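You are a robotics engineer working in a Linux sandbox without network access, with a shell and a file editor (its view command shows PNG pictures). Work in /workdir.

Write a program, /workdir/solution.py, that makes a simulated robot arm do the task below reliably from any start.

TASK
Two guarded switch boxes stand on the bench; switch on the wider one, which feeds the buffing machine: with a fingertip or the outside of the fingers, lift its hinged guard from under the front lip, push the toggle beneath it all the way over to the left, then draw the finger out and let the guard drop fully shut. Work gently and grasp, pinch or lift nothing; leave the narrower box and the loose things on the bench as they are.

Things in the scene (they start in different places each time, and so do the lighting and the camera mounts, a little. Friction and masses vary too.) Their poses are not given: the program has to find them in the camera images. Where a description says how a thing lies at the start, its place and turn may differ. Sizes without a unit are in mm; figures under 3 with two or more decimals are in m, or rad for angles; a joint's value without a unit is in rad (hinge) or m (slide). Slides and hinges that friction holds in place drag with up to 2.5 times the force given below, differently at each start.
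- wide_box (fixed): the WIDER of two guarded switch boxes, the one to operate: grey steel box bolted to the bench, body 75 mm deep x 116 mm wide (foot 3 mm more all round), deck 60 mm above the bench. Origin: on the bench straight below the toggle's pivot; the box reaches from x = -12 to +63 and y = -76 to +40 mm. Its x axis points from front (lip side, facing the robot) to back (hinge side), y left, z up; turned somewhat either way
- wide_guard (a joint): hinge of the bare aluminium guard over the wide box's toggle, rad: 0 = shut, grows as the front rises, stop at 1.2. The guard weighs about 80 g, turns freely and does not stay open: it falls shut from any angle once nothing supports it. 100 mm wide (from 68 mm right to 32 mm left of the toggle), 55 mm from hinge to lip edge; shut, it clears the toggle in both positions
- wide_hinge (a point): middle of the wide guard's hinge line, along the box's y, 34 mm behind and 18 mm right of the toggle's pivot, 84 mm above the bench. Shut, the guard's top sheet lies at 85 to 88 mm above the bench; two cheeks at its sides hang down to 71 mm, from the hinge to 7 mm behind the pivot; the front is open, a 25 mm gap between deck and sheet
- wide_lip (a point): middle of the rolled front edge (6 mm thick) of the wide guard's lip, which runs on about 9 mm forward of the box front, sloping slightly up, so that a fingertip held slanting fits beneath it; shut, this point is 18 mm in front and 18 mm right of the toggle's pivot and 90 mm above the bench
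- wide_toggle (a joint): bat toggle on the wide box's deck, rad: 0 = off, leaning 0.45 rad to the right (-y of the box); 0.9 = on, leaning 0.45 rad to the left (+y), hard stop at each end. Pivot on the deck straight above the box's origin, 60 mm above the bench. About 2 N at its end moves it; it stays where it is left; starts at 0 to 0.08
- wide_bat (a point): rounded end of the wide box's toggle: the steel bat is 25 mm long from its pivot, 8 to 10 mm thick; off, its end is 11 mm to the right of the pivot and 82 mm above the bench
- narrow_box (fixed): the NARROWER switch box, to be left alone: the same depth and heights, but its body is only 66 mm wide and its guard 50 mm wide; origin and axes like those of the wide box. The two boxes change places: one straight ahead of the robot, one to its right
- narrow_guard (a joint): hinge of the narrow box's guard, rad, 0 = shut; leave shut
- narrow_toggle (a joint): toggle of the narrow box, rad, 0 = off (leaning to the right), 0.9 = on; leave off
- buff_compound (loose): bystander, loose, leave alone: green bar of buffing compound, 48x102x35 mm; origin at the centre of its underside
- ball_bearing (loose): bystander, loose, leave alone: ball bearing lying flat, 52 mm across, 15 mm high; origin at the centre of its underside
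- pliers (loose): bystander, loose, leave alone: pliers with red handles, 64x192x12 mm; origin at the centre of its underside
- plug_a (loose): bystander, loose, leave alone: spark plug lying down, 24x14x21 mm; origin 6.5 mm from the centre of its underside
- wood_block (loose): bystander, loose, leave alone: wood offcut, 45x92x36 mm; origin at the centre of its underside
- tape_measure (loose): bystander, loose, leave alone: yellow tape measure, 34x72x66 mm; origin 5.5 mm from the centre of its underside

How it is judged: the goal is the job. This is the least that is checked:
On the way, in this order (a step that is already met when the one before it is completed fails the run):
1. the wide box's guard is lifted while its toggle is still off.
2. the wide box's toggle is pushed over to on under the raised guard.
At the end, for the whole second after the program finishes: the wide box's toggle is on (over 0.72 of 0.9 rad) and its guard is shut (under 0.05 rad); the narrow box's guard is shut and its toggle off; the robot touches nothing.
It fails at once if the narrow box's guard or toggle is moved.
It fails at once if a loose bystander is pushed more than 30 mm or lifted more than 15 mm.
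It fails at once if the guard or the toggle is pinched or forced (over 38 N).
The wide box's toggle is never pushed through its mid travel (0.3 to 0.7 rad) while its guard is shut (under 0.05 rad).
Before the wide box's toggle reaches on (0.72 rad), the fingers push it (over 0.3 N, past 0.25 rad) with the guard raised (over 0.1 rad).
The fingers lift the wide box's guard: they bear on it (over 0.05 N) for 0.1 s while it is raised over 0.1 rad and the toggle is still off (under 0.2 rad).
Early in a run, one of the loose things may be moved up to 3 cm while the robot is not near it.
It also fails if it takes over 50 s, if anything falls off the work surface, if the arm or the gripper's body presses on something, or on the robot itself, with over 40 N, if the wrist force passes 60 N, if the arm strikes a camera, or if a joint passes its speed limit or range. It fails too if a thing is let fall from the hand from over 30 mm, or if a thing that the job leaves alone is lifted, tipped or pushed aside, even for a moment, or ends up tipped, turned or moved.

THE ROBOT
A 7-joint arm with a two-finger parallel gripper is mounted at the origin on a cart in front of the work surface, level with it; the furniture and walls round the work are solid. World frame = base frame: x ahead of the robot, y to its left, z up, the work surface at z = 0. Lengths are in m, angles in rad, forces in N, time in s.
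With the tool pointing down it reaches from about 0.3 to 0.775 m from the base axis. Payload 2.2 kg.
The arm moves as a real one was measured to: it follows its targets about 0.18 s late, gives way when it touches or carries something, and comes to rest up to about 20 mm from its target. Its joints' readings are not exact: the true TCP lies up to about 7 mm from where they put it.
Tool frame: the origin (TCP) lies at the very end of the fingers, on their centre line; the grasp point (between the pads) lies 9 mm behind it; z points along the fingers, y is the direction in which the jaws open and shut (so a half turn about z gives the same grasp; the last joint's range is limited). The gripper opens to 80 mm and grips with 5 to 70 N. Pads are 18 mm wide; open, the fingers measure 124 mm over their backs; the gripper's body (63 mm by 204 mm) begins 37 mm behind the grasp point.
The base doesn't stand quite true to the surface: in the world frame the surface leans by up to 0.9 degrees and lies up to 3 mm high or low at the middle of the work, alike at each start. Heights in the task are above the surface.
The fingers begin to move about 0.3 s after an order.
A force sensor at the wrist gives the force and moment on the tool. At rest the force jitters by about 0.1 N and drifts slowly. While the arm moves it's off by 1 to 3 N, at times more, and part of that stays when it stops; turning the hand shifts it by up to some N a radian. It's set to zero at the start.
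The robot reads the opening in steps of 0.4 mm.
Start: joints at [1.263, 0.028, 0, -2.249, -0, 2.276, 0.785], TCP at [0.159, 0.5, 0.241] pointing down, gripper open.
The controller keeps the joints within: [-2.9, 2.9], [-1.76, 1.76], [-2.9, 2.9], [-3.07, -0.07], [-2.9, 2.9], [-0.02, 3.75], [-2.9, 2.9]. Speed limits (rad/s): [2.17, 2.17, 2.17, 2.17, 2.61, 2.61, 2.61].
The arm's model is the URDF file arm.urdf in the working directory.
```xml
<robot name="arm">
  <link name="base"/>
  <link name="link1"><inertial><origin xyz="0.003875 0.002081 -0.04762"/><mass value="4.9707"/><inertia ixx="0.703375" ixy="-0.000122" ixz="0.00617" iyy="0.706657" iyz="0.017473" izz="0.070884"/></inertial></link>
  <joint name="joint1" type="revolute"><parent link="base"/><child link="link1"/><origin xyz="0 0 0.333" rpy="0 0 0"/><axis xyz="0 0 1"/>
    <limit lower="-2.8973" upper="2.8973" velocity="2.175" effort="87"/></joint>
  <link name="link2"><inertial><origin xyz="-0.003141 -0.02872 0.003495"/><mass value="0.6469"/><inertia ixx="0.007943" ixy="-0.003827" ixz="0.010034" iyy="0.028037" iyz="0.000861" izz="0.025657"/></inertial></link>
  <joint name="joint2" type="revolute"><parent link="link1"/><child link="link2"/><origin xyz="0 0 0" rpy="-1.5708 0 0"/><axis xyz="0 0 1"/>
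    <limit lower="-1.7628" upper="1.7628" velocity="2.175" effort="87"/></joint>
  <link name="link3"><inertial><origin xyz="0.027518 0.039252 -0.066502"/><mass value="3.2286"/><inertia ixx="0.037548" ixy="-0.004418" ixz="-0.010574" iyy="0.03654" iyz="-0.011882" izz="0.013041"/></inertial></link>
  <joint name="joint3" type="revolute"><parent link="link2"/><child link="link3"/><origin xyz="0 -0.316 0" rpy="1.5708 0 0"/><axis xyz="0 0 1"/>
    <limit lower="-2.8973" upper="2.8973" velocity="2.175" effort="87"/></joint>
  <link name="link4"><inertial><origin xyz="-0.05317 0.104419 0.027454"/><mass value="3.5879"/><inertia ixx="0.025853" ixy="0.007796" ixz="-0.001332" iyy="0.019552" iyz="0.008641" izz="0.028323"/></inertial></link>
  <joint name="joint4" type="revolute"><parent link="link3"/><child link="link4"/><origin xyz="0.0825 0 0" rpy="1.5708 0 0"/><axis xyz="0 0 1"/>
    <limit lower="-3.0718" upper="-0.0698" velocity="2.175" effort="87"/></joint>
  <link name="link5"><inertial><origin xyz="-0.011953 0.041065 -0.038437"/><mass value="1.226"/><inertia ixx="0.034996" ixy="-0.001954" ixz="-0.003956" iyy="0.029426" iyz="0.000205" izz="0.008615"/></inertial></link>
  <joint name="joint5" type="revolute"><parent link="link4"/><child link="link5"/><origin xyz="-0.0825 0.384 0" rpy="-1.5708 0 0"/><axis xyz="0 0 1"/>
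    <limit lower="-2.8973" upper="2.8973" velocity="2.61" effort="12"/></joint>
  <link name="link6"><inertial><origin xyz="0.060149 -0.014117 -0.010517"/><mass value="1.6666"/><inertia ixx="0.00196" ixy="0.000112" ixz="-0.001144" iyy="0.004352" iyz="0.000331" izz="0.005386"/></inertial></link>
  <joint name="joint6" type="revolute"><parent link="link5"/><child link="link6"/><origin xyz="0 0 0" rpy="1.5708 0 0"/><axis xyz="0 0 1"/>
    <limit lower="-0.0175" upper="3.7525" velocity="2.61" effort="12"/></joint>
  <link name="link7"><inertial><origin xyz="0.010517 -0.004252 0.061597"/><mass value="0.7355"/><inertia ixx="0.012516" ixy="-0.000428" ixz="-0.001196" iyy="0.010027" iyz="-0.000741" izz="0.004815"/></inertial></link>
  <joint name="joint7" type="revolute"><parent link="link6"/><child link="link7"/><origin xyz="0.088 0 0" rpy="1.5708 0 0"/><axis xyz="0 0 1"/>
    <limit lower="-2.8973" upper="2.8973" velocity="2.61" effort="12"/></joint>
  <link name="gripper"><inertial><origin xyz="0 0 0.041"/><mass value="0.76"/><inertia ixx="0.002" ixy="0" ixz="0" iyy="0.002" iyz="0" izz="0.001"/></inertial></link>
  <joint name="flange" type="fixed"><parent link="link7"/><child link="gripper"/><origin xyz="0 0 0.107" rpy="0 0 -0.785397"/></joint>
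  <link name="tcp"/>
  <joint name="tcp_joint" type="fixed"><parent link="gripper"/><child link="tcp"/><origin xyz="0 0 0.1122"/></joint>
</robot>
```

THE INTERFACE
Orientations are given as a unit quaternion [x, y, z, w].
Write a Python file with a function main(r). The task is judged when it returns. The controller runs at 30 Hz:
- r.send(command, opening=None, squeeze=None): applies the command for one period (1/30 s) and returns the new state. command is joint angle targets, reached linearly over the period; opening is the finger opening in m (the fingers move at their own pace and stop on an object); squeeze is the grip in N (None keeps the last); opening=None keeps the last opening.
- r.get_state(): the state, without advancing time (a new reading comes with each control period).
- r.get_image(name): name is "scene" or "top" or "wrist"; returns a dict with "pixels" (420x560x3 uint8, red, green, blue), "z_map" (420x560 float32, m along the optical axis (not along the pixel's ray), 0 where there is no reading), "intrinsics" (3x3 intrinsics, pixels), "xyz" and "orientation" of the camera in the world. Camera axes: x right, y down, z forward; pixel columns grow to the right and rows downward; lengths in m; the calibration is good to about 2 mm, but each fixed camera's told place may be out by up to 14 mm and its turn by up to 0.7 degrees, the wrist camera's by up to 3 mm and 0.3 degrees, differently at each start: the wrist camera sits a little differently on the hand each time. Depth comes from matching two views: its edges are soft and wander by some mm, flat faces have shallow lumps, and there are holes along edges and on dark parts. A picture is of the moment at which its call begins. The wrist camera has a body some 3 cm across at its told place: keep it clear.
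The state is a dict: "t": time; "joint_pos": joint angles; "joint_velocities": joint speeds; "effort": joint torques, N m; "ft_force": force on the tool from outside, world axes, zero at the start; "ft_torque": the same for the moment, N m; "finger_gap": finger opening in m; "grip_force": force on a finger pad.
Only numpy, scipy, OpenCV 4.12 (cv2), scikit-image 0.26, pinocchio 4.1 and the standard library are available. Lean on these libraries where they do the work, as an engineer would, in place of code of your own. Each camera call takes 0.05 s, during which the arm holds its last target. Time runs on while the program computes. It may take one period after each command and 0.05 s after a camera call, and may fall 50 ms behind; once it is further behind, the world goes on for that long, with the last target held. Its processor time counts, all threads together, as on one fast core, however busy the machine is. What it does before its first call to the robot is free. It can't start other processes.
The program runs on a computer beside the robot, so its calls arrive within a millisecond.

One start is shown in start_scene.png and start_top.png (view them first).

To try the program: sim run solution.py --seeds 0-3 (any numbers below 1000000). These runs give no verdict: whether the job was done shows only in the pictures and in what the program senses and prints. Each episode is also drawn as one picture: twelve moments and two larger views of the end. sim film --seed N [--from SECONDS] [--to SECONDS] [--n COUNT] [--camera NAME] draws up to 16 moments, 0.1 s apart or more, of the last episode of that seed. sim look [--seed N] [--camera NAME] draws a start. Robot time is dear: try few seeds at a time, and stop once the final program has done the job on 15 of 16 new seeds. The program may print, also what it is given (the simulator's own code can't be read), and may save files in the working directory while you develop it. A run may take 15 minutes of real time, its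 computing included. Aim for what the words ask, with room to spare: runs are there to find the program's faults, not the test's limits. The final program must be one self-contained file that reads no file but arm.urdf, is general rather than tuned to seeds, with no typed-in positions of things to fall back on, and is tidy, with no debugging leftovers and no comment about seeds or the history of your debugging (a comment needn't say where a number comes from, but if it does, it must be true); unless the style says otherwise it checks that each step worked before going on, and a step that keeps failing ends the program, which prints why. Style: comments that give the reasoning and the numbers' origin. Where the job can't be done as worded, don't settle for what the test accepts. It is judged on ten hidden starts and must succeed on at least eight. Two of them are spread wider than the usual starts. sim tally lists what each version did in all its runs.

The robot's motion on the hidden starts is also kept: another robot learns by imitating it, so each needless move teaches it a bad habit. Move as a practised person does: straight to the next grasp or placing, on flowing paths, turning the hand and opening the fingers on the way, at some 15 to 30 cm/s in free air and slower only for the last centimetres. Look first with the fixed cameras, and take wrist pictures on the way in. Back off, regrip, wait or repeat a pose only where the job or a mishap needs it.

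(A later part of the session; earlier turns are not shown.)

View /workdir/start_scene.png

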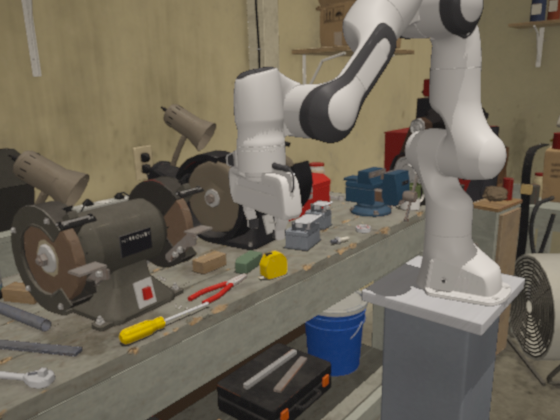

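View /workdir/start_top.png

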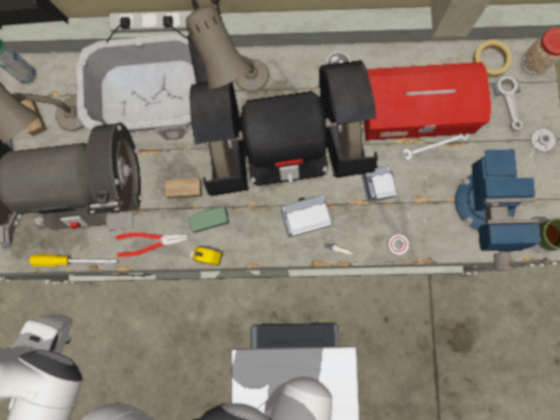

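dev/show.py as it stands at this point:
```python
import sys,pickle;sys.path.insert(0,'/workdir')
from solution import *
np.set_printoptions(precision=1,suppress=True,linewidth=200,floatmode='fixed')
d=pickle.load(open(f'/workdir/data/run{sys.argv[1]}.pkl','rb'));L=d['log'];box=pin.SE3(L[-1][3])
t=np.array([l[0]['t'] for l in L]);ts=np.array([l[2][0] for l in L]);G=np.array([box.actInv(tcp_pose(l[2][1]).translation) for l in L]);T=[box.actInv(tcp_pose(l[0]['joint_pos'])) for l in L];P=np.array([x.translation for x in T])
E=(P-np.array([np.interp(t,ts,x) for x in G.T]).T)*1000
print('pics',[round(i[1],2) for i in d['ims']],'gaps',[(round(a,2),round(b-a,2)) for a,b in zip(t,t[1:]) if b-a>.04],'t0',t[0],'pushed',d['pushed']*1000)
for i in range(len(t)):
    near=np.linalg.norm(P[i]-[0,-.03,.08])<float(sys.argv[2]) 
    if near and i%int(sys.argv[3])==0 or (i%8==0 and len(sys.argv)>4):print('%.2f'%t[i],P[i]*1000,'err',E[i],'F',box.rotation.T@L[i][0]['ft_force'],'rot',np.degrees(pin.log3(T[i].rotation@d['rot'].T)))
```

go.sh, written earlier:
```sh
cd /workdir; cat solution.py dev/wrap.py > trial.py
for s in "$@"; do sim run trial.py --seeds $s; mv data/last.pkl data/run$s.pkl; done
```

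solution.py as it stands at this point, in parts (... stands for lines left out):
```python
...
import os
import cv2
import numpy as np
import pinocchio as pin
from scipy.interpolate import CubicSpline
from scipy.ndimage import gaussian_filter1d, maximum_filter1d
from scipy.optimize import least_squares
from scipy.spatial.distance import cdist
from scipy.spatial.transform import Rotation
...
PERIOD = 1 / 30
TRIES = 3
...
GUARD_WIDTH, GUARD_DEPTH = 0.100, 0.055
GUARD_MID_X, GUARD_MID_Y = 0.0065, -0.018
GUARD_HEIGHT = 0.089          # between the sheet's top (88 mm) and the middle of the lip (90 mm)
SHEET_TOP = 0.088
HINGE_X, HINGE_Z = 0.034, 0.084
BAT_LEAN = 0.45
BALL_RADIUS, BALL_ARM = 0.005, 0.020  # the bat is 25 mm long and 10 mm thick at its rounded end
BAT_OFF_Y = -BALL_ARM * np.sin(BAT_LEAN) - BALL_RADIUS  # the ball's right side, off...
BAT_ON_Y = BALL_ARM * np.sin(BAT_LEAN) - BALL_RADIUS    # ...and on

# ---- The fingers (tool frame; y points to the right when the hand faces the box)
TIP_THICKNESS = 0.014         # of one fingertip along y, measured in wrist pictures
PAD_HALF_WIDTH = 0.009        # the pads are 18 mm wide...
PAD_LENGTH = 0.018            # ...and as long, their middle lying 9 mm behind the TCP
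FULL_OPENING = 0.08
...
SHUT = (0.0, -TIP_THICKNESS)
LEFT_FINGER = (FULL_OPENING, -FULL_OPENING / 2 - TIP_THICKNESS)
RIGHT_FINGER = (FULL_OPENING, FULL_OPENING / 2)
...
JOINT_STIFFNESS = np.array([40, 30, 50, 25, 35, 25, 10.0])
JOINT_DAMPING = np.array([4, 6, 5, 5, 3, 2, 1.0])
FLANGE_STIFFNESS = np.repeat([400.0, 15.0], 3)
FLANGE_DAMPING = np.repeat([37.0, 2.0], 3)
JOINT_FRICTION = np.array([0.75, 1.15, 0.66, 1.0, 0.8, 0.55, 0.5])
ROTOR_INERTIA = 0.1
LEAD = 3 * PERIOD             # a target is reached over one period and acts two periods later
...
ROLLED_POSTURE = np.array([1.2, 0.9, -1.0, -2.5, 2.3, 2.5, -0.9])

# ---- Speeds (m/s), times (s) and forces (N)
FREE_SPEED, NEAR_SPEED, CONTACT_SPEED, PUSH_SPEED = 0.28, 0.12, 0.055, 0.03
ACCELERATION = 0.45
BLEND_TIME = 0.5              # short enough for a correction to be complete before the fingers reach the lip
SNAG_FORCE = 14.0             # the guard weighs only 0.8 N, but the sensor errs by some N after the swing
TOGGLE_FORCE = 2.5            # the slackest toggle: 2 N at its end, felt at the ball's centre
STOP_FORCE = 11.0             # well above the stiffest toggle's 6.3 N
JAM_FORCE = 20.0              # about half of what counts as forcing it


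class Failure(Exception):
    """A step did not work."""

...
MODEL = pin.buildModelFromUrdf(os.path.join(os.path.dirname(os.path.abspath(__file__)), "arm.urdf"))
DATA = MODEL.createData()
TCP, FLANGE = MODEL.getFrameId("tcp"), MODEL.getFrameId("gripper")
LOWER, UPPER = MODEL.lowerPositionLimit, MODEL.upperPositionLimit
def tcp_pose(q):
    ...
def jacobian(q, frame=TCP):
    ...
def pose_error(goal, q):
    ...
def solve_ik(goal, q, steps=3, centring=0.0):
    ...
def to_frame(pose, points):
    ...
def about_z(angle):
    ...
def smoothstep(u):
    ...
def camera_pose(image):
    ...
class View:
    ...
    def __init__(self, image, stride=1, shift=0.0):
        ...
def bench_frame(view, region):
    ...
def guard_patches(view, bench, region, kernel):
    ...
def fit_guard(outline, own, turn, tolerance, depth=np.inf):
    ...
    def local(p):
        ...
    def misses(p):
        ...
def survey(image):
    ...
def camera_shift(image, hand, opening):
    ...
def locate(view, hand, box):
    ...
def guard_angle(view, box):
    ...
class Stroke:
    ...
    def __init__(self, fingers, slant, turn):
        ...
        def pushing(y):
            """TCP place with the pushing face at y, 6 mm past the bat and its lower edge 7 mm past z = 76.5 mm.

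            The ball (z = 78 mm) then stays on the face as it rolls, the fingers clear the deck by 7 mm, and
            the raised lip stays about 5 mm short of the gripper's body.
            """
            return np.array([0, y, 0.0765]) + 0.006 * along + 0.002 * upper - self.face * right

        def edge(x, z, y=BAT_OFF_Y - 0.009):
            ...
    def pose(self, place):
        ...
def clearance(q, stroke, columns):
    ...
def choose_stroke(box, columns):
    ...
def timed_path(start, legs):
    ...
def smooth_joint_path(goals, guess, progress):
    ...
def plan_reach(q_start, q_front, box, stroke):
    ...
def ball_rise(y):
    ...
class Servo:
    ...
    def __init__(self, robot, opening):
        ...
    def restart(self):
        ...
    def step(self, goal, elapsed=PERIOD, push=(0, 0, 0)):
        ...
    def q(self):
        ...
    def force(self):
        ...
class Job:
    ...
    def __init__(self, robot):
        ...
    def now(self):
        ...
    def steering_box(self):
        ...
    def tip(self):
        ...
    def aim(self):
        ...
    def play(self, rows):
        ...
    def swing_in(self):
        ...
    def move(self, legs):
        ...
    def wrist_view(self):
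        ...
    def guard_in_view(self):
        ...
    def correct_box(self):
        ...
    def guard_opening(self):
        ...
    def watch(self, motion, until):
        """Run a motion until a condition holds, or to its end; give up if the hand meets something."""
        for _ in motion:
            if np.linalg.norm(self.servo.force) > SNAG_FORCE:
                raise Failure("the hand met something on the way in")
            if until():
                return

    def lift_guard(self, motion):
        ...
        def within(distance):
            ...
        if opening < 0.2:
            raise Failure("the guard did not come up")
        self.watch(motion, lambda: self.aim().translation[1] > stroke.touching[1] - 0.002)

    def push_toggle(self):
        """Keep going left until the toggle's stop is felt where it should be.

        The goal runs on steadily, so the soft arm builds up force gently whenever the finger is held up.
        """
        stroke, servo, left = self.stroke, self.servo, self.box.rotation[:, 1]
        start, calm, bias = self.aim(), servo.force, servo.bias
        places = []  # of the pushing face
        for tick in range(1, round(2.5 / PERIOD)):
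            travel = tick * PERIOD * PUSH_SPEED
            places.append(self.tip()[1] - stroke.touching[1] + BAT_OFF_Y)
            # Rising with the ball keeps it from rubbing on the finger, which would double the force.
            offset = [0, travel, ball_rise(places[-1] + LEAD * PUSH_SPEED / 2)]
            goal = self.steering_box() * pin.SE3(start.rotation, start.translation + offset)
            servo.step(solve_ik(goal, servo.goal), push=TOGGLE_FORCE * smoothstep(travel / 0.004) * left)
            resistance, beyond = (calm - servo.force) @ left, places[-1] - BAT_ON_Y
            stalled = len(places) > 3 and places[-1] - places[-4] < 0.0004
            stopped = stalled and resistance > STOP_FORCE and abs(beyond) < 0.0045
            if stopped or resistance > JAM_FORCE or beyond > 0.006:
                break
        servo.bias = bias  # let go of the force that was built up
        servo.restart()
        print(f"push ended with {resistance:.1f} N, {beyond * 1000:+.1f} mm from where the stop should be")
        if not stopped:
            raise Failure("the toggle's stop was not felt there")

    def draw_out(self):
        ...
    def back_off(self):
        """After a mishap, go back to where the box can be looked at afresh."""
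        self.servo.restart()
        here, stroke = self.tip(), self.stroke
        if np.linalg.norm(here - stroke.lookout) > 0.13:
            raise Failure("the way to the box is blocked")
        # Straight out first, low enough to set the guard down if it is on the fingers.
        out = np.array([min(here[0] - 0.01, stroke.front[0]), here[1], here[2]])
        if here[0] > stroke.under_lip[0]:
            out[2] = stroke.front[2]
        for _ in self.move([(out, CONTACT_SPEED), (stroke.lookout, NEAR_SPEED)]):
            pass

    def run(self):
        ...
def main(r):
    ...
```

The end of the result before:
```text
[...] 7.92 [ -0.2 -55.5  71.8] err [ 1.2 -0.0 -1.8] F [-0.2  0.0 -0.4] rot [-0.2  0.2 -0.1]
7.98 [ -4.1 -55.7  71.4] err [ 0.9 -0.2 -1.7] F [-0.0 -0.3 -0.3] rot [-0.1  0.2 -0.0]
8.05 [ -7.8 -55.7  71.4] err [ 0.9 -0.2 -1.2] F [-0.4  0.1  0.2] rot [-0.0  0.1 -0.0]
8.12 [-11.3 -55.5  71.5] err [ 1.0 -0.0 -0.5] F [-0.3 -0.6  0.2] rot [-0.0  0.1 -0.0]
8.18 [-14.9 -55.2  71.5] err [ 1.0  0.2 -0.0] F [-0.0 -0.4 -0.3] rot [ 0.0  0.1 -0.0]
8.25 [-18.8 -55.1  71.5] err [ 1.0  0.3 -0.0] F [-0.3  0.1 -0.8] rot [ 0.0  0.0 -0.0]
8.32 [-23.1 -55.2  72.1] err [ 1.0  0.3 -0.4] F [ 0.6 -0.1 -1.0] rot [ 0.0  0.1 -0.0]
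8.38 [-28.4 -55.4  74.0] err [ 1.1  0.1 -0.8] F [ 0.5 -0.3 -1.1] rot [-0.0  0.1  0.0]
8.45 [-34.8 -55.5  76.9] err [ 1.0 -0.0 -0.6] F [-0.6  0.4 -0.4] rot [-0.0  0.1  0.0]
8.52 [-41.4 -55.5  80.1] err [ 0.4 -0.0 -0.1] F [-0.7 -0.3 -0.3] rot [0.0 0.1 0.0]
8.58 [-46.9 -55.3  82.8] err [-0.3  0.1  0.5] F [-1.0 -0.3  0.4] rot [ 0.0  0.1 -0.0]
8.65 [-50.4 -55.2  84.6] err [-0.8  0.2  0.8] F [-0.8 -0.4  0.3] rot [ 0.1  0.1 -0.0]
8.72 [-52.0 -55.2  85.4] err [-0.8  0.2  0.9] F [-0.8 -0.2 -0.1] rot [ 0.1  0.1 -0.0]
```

```bash
cd /workdir; python3 -c "
import cv2,pickle,numpy as np
o=[]
for s in (1,40):
    I=[i[2]['pixels'][...,::-1] for i in pickle.load(open(f'data/run{s}.pkl','rb'))['ims']]
    o.append(np.hstack([I[2],I[3],cv2.convertScaleAbs(I[-1],alpha=1.4)]))
cv2.imwrite('pics/m.png',np.vstack(o))"
```

View /workdir/pics/m.png

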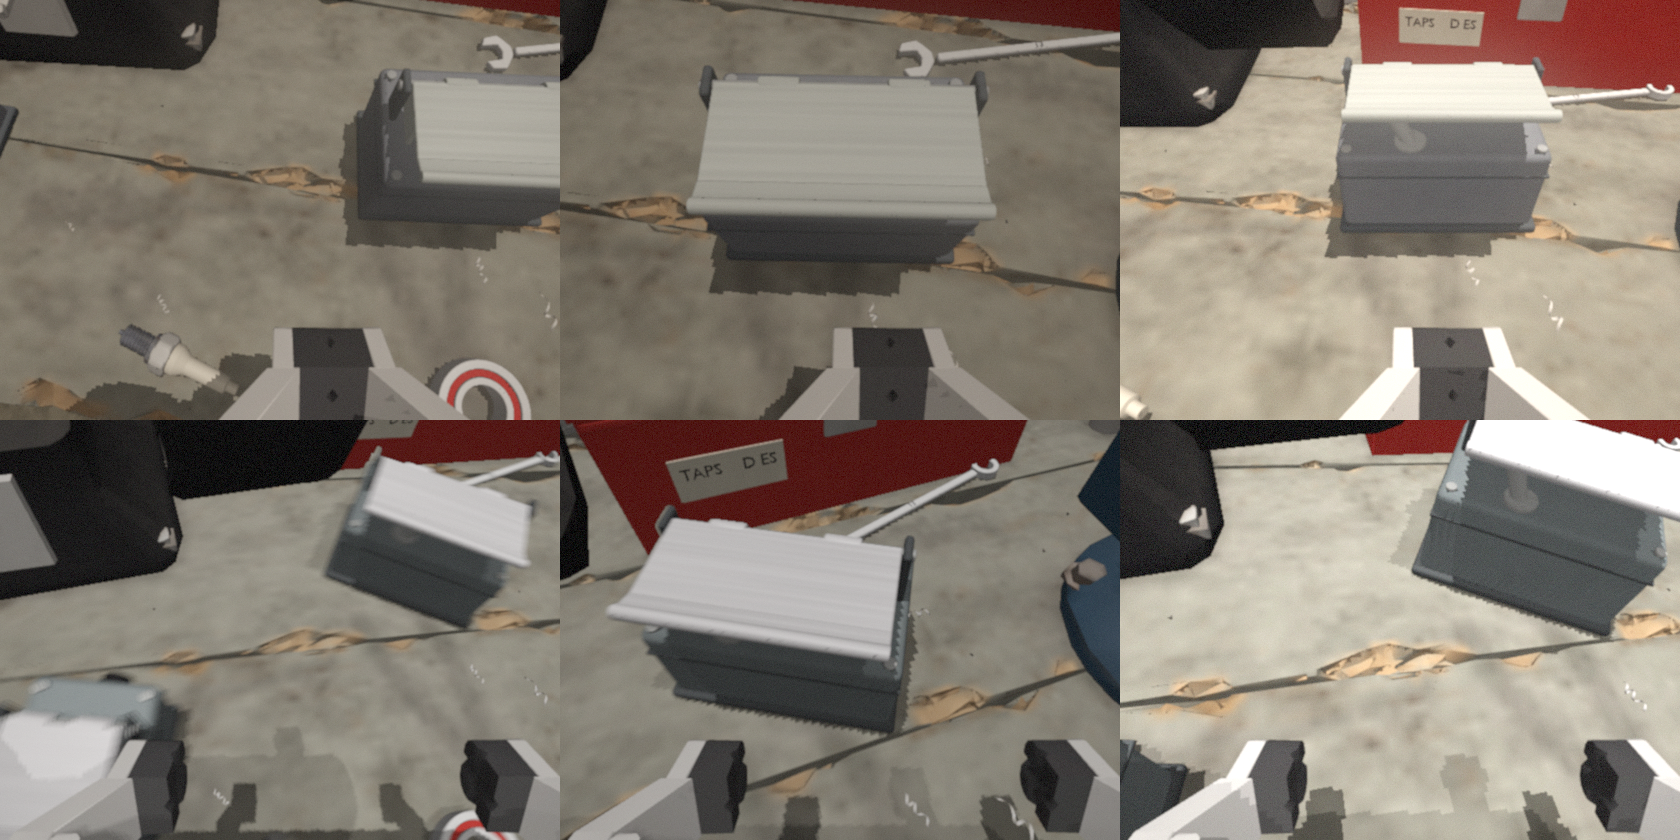

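```bash
cd /workdir; cat > dev/insp.py <<'E'
import sys,pickle;sys.path.insert(0,'/workdir')
from solution import *
o=[]
for s in sys.argv[1:]:
    d=pickle.load(open(f'/workdir/data/run{s}.pkl','rb'));im=d['ims'][-1][2];box=pin.SE3(d['log'][-1][3]);cam=camera_pose(im);K=np.array(im['intrinsics'])
    mount=tcp_pose(d['log'][0][0]['joint_pos']).actInv(camera_pose(d['ims'][1][2]));cam.translation=cam.translation+(cam*mount.inverse()).rotation@d['shift']
    pr=lambda p:(lambda c:(K@c/c[2])[:2])(cam.actInv(box.act(np.array(p,float))))
    c=pr([0,0,.068]).astype(int);a=cv2.getRectSubPix(im['pixels'][...,::-1].copy(),(80,80),tuple(map(float,c)));a=cv2.normalize(np.minimum(a,np.percentile(a,65)).astype(np.uint8),None,0,255,cv2.NORM_MINMAX);a=cv2.resize(a,None,fx=5,fy=5,interpolation=cv2.INTER_CUBIC)
    for sg,col in((1,(0,255,0)),(-1,(0,0,255))):cv2.line(a,*[tuple(((pr([0,sg*L*np.sin(.45),.06+L*np.cos(.45)])-c+40)*5).astype(int).tolist()) for L in(0,.025)],col,1)
    o.append(a);print(s,'grip max',max(l[0]['grip_force'] for l in d['log']),'gap',sorted({round(l[0]['finger_gap'],4) for l in d['log'][80:]}))
cv2.imwrite('/workdir/pics/m.png',np.hstack(o))
E
python3 dev/insp.py 1 40
```

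View /workdir/pics/m.png

```text
1 grip max 7.359992504279944 gap [0.0004]
40 grip max 6.549092012958804 gap [0.0797, 0.08]
```

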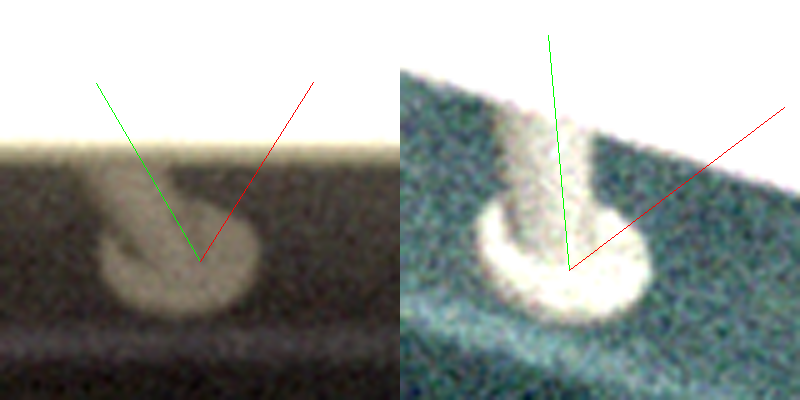

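```bash
cd /workdir; python3 - <<'E'
s=open('solution.py').read()
def rep(a,b):
    global s
    assert s.count(a)==1,a
    s=s.replace(a,b)
rep('''            """TCP place with the pushing face at y, 6 mm past the bat and its lower edge 7 mm past z = 76.5 mm.

            The ball (z = 78 mm) then stays on the face as it rolls, the fingers clear the deck by 7 mm, and
            the raised lip stays about 5 mm short of the gripper's body.
            """
            return np.array([0, y, 0.0765]) + 0.006''','''            """TCP place with the pushing face at y, reaching 6 mm beyond the ball's centre and 7 mm under it.

            The ball then stays on the face as it rolls, the fingers clear the deck by 8 mm, and the raised
            lip stays about 5 mm short of the gripper's body.
            """
            return np.array([0, y, BALL_Z]) + 0.006''')
rep('''BAT_OFF_Y = -BALL''','''BALL_Z = 0.060 + BALL_ARM * np.cos(BAT_LEAN)            # its centre's height at either stop
BAT_OFF_Y = -BALL''')
rep("STOP_FORCE = 11.0             # well above the stiffest toggle's 6.3 N","STOP_FORCE = 12.0             # the stiffest takes about 10 N once the finger's edge bears on the shaft")
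rep('''        The goal runs on steadily, so the soft arm builds up force gently whenever the finger is held up.
''','''        The goal runs on while the finger is held up, so the soft arm builds up force; the more, the slower.
''')
rep('''        places = []  # of the pushing face
        for tick in range(1, round(2.5 / PERIOD)):
            travel = tick * PERIOD * PUSH_SPEED
''','''        travel, resistance, places = 0.0, 0.0, []  # places of the pushing face
        for _ in range(round(3 / PERIOD)):
            travel += PERIOD * PUSH_SPEED * np.clip((STOP_FORCE - resistance) / 5, 0.2, 1)
''')
rep('''            stopped = stalled and resistance > STOP_FORCE and abs(beyond) < 0.0045
            if stopped or resistance > JAM_FORCE or beyond > 0.006:''','''            # The shaft meets the finger's edge up to 2 mm before the ball would; the rest allows for error.
            stopped = stalled and resistance > STOP_FORCE and beyond > -0.005
            if stopped or resistance > JAM_FORCE or beyond > 0.004:''')
rep('''        """Run a motion until a condition holds, or to its end; give up if the hand meets something."""''','''        """Run a motion until a condition holds; give up if the hand meets something or falls short."""''')
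rep('''            if until():
                return
''','''            if until():
                return
        raise Failure("the hand did not get where it was sent")
''')
rep('''        self.servo.restart()
        here, stroke''','''        self.servo.restart()
        self.servo.step(self.servo.goal)  # stop pressing on whatever was met
        here, stroke''')
open('solution.py','w').write(s)
E
cat > dev/fault.py <<'E'
if FAULT=='right':
    _S=Stroke;Stroke=lambda f,s,t:_S(RIGHT_FINGER,s,t)
if FAULT in('high','blind'):
    _loc=locate;_n=[0]
    def locate(v,h,b):
        _n[0]+=1
        if FAULT=='blind' and _JOB[0].now()<4.3:raise Failure('injected')
        b=_loc(v,h,b)
        return b*pin.SE3(np.eye(3),np.array([-.012,0,0.])) if FAULT=='high' and _JOB[0].now()<6.5 else b
    _JOB=[];_run=Job.run
    def _r(self):_JOB.append(self);_run(self)
    Job.run=_r
E
sed -i 's#echo "INSPECT=${INSPECT:-0}")#echo "INSPECT=${INSPECT:-0};FAULT=\\"$FAULT\\""; cat dev/fault.py)#' dev/go.sh; cat dev/go.sh
FAULT=right INSPECT=1 bash dev/go.sh 60; python3 dev/show.py 60 .07 2 | tail -52;  FAULT=high bash dev/go.sh 48;  FAULT=blind bash dev/go.sh 78
```

```text
cd /workdir; (cat solution.py dev/wrap.py; echo "INSPECT=${INSPECT:-0};FAULT=\"$FAULT\""; cat dev/fault.py) > trial.py
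for s in "$@"; do sim run trial.py --seeds $s; mv data/last.pkl data/run$s.pkl; done
seed 60: ran (11.41 s, 0.12 s of it while the program computed)
  peaks (forces smoothed over 0.04 s; joint_speed as a share of its limit): {'wrist_N': 13.14, 'joint_speed': 0.5}
  printed:
    wide box at [ 0.502 -0.272], 61 mm of room for the hand
    guard raised to 0.40 rad
    push ended with 12.2 N, -0.7 mm from where the stop should be
    done: the toggle is at its stop and the guard is shut
    shift [-1.1 -1.5 -0.5] corr [(3.74, [-18.0, 2.0, 5.0, -12.0, 4.0, 26.0]), (3.86, [-0.0, -0.0, 0.0, 0.0, 0.0, -10.0])]
seed 60 drawn, picture: /workdir/pics/film_24_60.png
1 run
pics [0.05, 0.1, 3.74, 3.86, 5.44, 8.26, 10.11] gaps [(np.float64(3.69), np.float64(0.08)), (np.float64(3.81), np.float64(0.08)), (np.float64(5.39), np.float64(0.08))] t0 0.2583 pushed [ 5.5 43.7 74.9]
4.03 [-44.1  19.9  87.8] err [1.9 0.9 0.9] F [-0.1 -0.6 -0.4] rot [ 0.3  0.2 -0.1]
4.09 [-44.2  17.9  82.7] err [1.2 0.4 0.9] F [-0.4  0.1 -0.1] rot [ 0.2 -0.1 -0.1]
4.16 [-44.9  16.4  77.6] err [-0.4 -0.6  0.2] F [-0.7  0.6 -1.1] rot [ 0.1 -0.1 -0.0]
4.22 [-44.6  15.8  73.4] err [-1.6 -1.3 -0.4] F [-1.2  0.1 -0.9] rot [0.0 0.0 0.0]
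4.29 [-42.2  15.8  70.4] err [-1.9 -1.4 -0.6] F [-1.3  0.0 -0.9] rot [0.0 0.0 0.0]
4.36 [-37.5  16.0  68.4] err [-1.3 -1.2 -0.3] F [-0.8 -0.3 -1.1] rot [-0.1 -0.0  0.1]
4.42 [-31.9  16.5  67.1] err [ 0.0 -0.8 -0.2] F [ 0.4 -0.4  0.2] rot [-0.2 -0.1  0.1]
4.49 [-27.1  17.0  66.3] err [ 0.9 -0.3 -0.3] F [-0.1  0.4 -1.0] rot [-0.2  0.0  0.2]
4.56 [-23.2  17.3  66.1] err [ 1.1  0.0 -0.3] F [-0.4 -0.1 -0.1] rot [-0.2  0.1  0.2]
4.62 [-20.1  17.2  66.7] err [ 0.9 -0.1 -0.4] F [-0.3 -0.1 -0.7] rot [-0.2  0.1  0.2]
4.69 [-18.2  17.0  68.2] err [ 0.5 -0.3 -0.6] F [ 0.5  0.1 -0.7] rot [-0.2  0.1  0.2]
4.76 [-17.3  16.1  70.9] err [ 0.3 -1.2 -0.7] F [-0.2  0.0 -0.5] rot [-0.3  0.0  0.0]
4.83 [-17.0  15.7  74.1] err [ 0.0 -1.6 -0.9] F [-0.3  0.1 -0.8] rot [-0.3  0.0 -0.0]
4.89 [-16.6  16.0  77.4] err [-0.2 -1.3 -1.2] F [-0.9 -0.2 -0.8] rot [-0.2  0.0 -0.0]
4.96 [-15.8  16.0  81.1] err [-0.3 -1.3 -1.0] F [-0.7 -0.3 -1.2] rot [-0.1 -0.1  0.0]
5.03 [-14.6  15.9  84.8] err [-0.4 -1.4 -0.7] F [-1.4  1.3 -0.3] rot [-0.1 -0.1 -0.0]
5.09 [-13.2  15.8  87.4] err [-0.8 -1.5 -0.3] F [-1.9  0.3  0.0] rot [-0.1 -0.1 -0.0]
5.16 [-11.9  16.1  88.3] err [-1.5 -1.1 -0.1] F [-1.9 -0.7 -0.0] rot [-0.1 -0.1 -0.1]
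5.22 [-10.4  16.8  87.7] err [-2.3 -0.5  0.3] F [-1.8  0.1  0.7] rot [-0.1 -0.0 -0.0]
5.29 [-8.2 17.0 85.9] err [-2.8 -0.3  0.7] F [-1.8  0.1  0.8] rot [-0.1  0.0 -0.0]
5.36 [-5.4 17.1 83.3] err [-2.7 -0.2  0.8] F [-2.0  0.1  0.6] rot [-0.1  0.1 -0.1]
5.47 [ 0.2 17.4 79.0] err [-1.6  0.0  0.6] F [-1.7  0.1  0.1] rot [-0.1  0.1 -0.0]
5.54 [ 2.8 17.8 76.8] err [-1.0  0.0  0.4] F [-1.5 -0.1 -0.4] rot [-0.1  0.2  0.1]
5.61 [ 4.7 18.6 75.3] err [-0.4 -0.1  0.0] F [-0.9  0.0 -1.0] rot [-0.1  0.1  0.0]
5.67 [ 5.5 19.8 74.9] err [ 0.1 -0.6 -0.0] F [-0.9 -0.5 -0.9] rot [ 0.0  0.0 -0.0]
5.74 [ 5.8 21.2 74.8] err [ 0.3 -1.1 -0.1] F [-1.3 -0.4 -0.8] rot [ 0.1 -0.0 -0.0]
5.81 [ 6.0 23.0 74.7] err [ 0.5 -1.3 -0.2] F [-1.1 -0.4 -0.8] rot [ 0.2 -0.0 -0.0]
5.88 [ 6.1 25.3 74.5] err [ 0.6 -1.0 -0.4] F [-1.1 -1.2 -0.2] rot [ 0.2  0.0 -0.0]
5.94 [ 6.4 27.8 74.4] err [ 0.9 -0.5 -0.5] F [-1.1 -5.2  1.2] rot [0.2 0.0 0.0]
6.01 [ 6.4 28.8 75.4] err [ 0.9 -1.5 -0.9] F [-0.1 -3.8 -3.9] rot [ 0.0  0.1 -0.1]
6.08 [ 6.4 31.3 76.3] err [ 0.9 -1.1 -0.7] F [-0.8 -5.0  1.6] rot [ 0.1  0.1 -0.1]
6.14 [ 6.4 32.7 77.2] err [ 0.9 -1.6 -0.7] F [-0.2 -4.1 -3.4] rot [ 0.0  0.0 -0.1]
6.21 [ 6.4 35.1 77.7] err [ 0.9 -1.2 -0.9] F [-0.2 -5.6 -1.1] rot [ 0.1  0.0 -0.1]
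6.28 [ 6.4 36.6 78.2] err [ 0.9 -1.8 -1.0] F [ 0.8 -5.9 -3.9] rot [ 0.0  0.1 -0.1]
6.34 [ 6.3 38.2 78.4] err [ 0.8 -2.1 -1.2] F [ 0.7 -6.2 -2.8] rot [-0.0  0.2 -0.1]
6.41 [ 6.3 39.6 78.5] err [ 0.8 -2.7 -1.2] F [ 0.2 -6.3 -2.8] rot [-0.1  0.3 -0.1]
7.34 [-7.8 39.1 74.6] err [ 1.6  0.4 -0.6] F [-1.3  0.3 -0.3] rot [ 0.0  0.0 -0.1]
7.41 [-11.6  38.5  74.1] err [ 1.5 -0.2 -0.5] F [-0.3 -0.6 -1.0] rot [ 0.1  0.0 -0.1]
seed 48: ran (12.36 s, 0.12 s of it while the program computed)
  peaks (forces smoothed over 0.04 s; joint_speed as a share of its limit): {'wrist_N': 14.65, 'joint_speed': 0.68}
  printed:
    wide box at [0.462 0.049], 74 mm of room for the hand
    backing off: the hand met something on the way in
    guard raised to 0.39 rad
    push ended with 12.7 N, -1.2 mm from where the stop should be
    done: the toggle is at its stop and the guard is shut
    shift [-0.9  1.9 -1.5] corr [(2.61, [-15.0, 9.0, 2.0, -11.0, -7.0, 93.0]), (3.09, [-2.0, 0.0, 0.0, -0.0, 1.0, -3.0]), (6.41, [-0.0, -0.0, -0.0, -1.0, 1.0, -5.0]), (6.89, [12.0, 1.0, 0.0, 2.0, 1.0, 3.0])]
seed 48 drawn, picture: /workdir/pics/film_25_48.png
1 run
seed 78: ran (10.48 s, 0.13 s of it while the program computed)
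  peaks (forces smoothed over 0.04 s; joint_speed as a share of its limit): {'wrist_N': 12.85, 'joint_speed': 0.66}
  printed:
    wide box at [ 0.469 -0.09 ], 89 mm of room for the hand
    wrist picture not used: injected
    wrist picture not used: injected
    wrist picture not used: injected
    backing off: the wrist camera did not find the box
    guard raised to 0.42 rad
    push ended with 12.2 N, -1.2 mm from where the stop should be
    done: the toggle is at its stop and the guard is shut
    shift [ 3.3 -2.  -0.3] corr [(4.4, [-15.0, -10.0, 4.0, -9.0, -8.0, 19.0]), (4.85, [-0.0, 0.0, -0.0, 0.0, -0.0, -0.0])]
seed 78 drawn, picture: /workdir/pics/film_26_78.png
1 run
```

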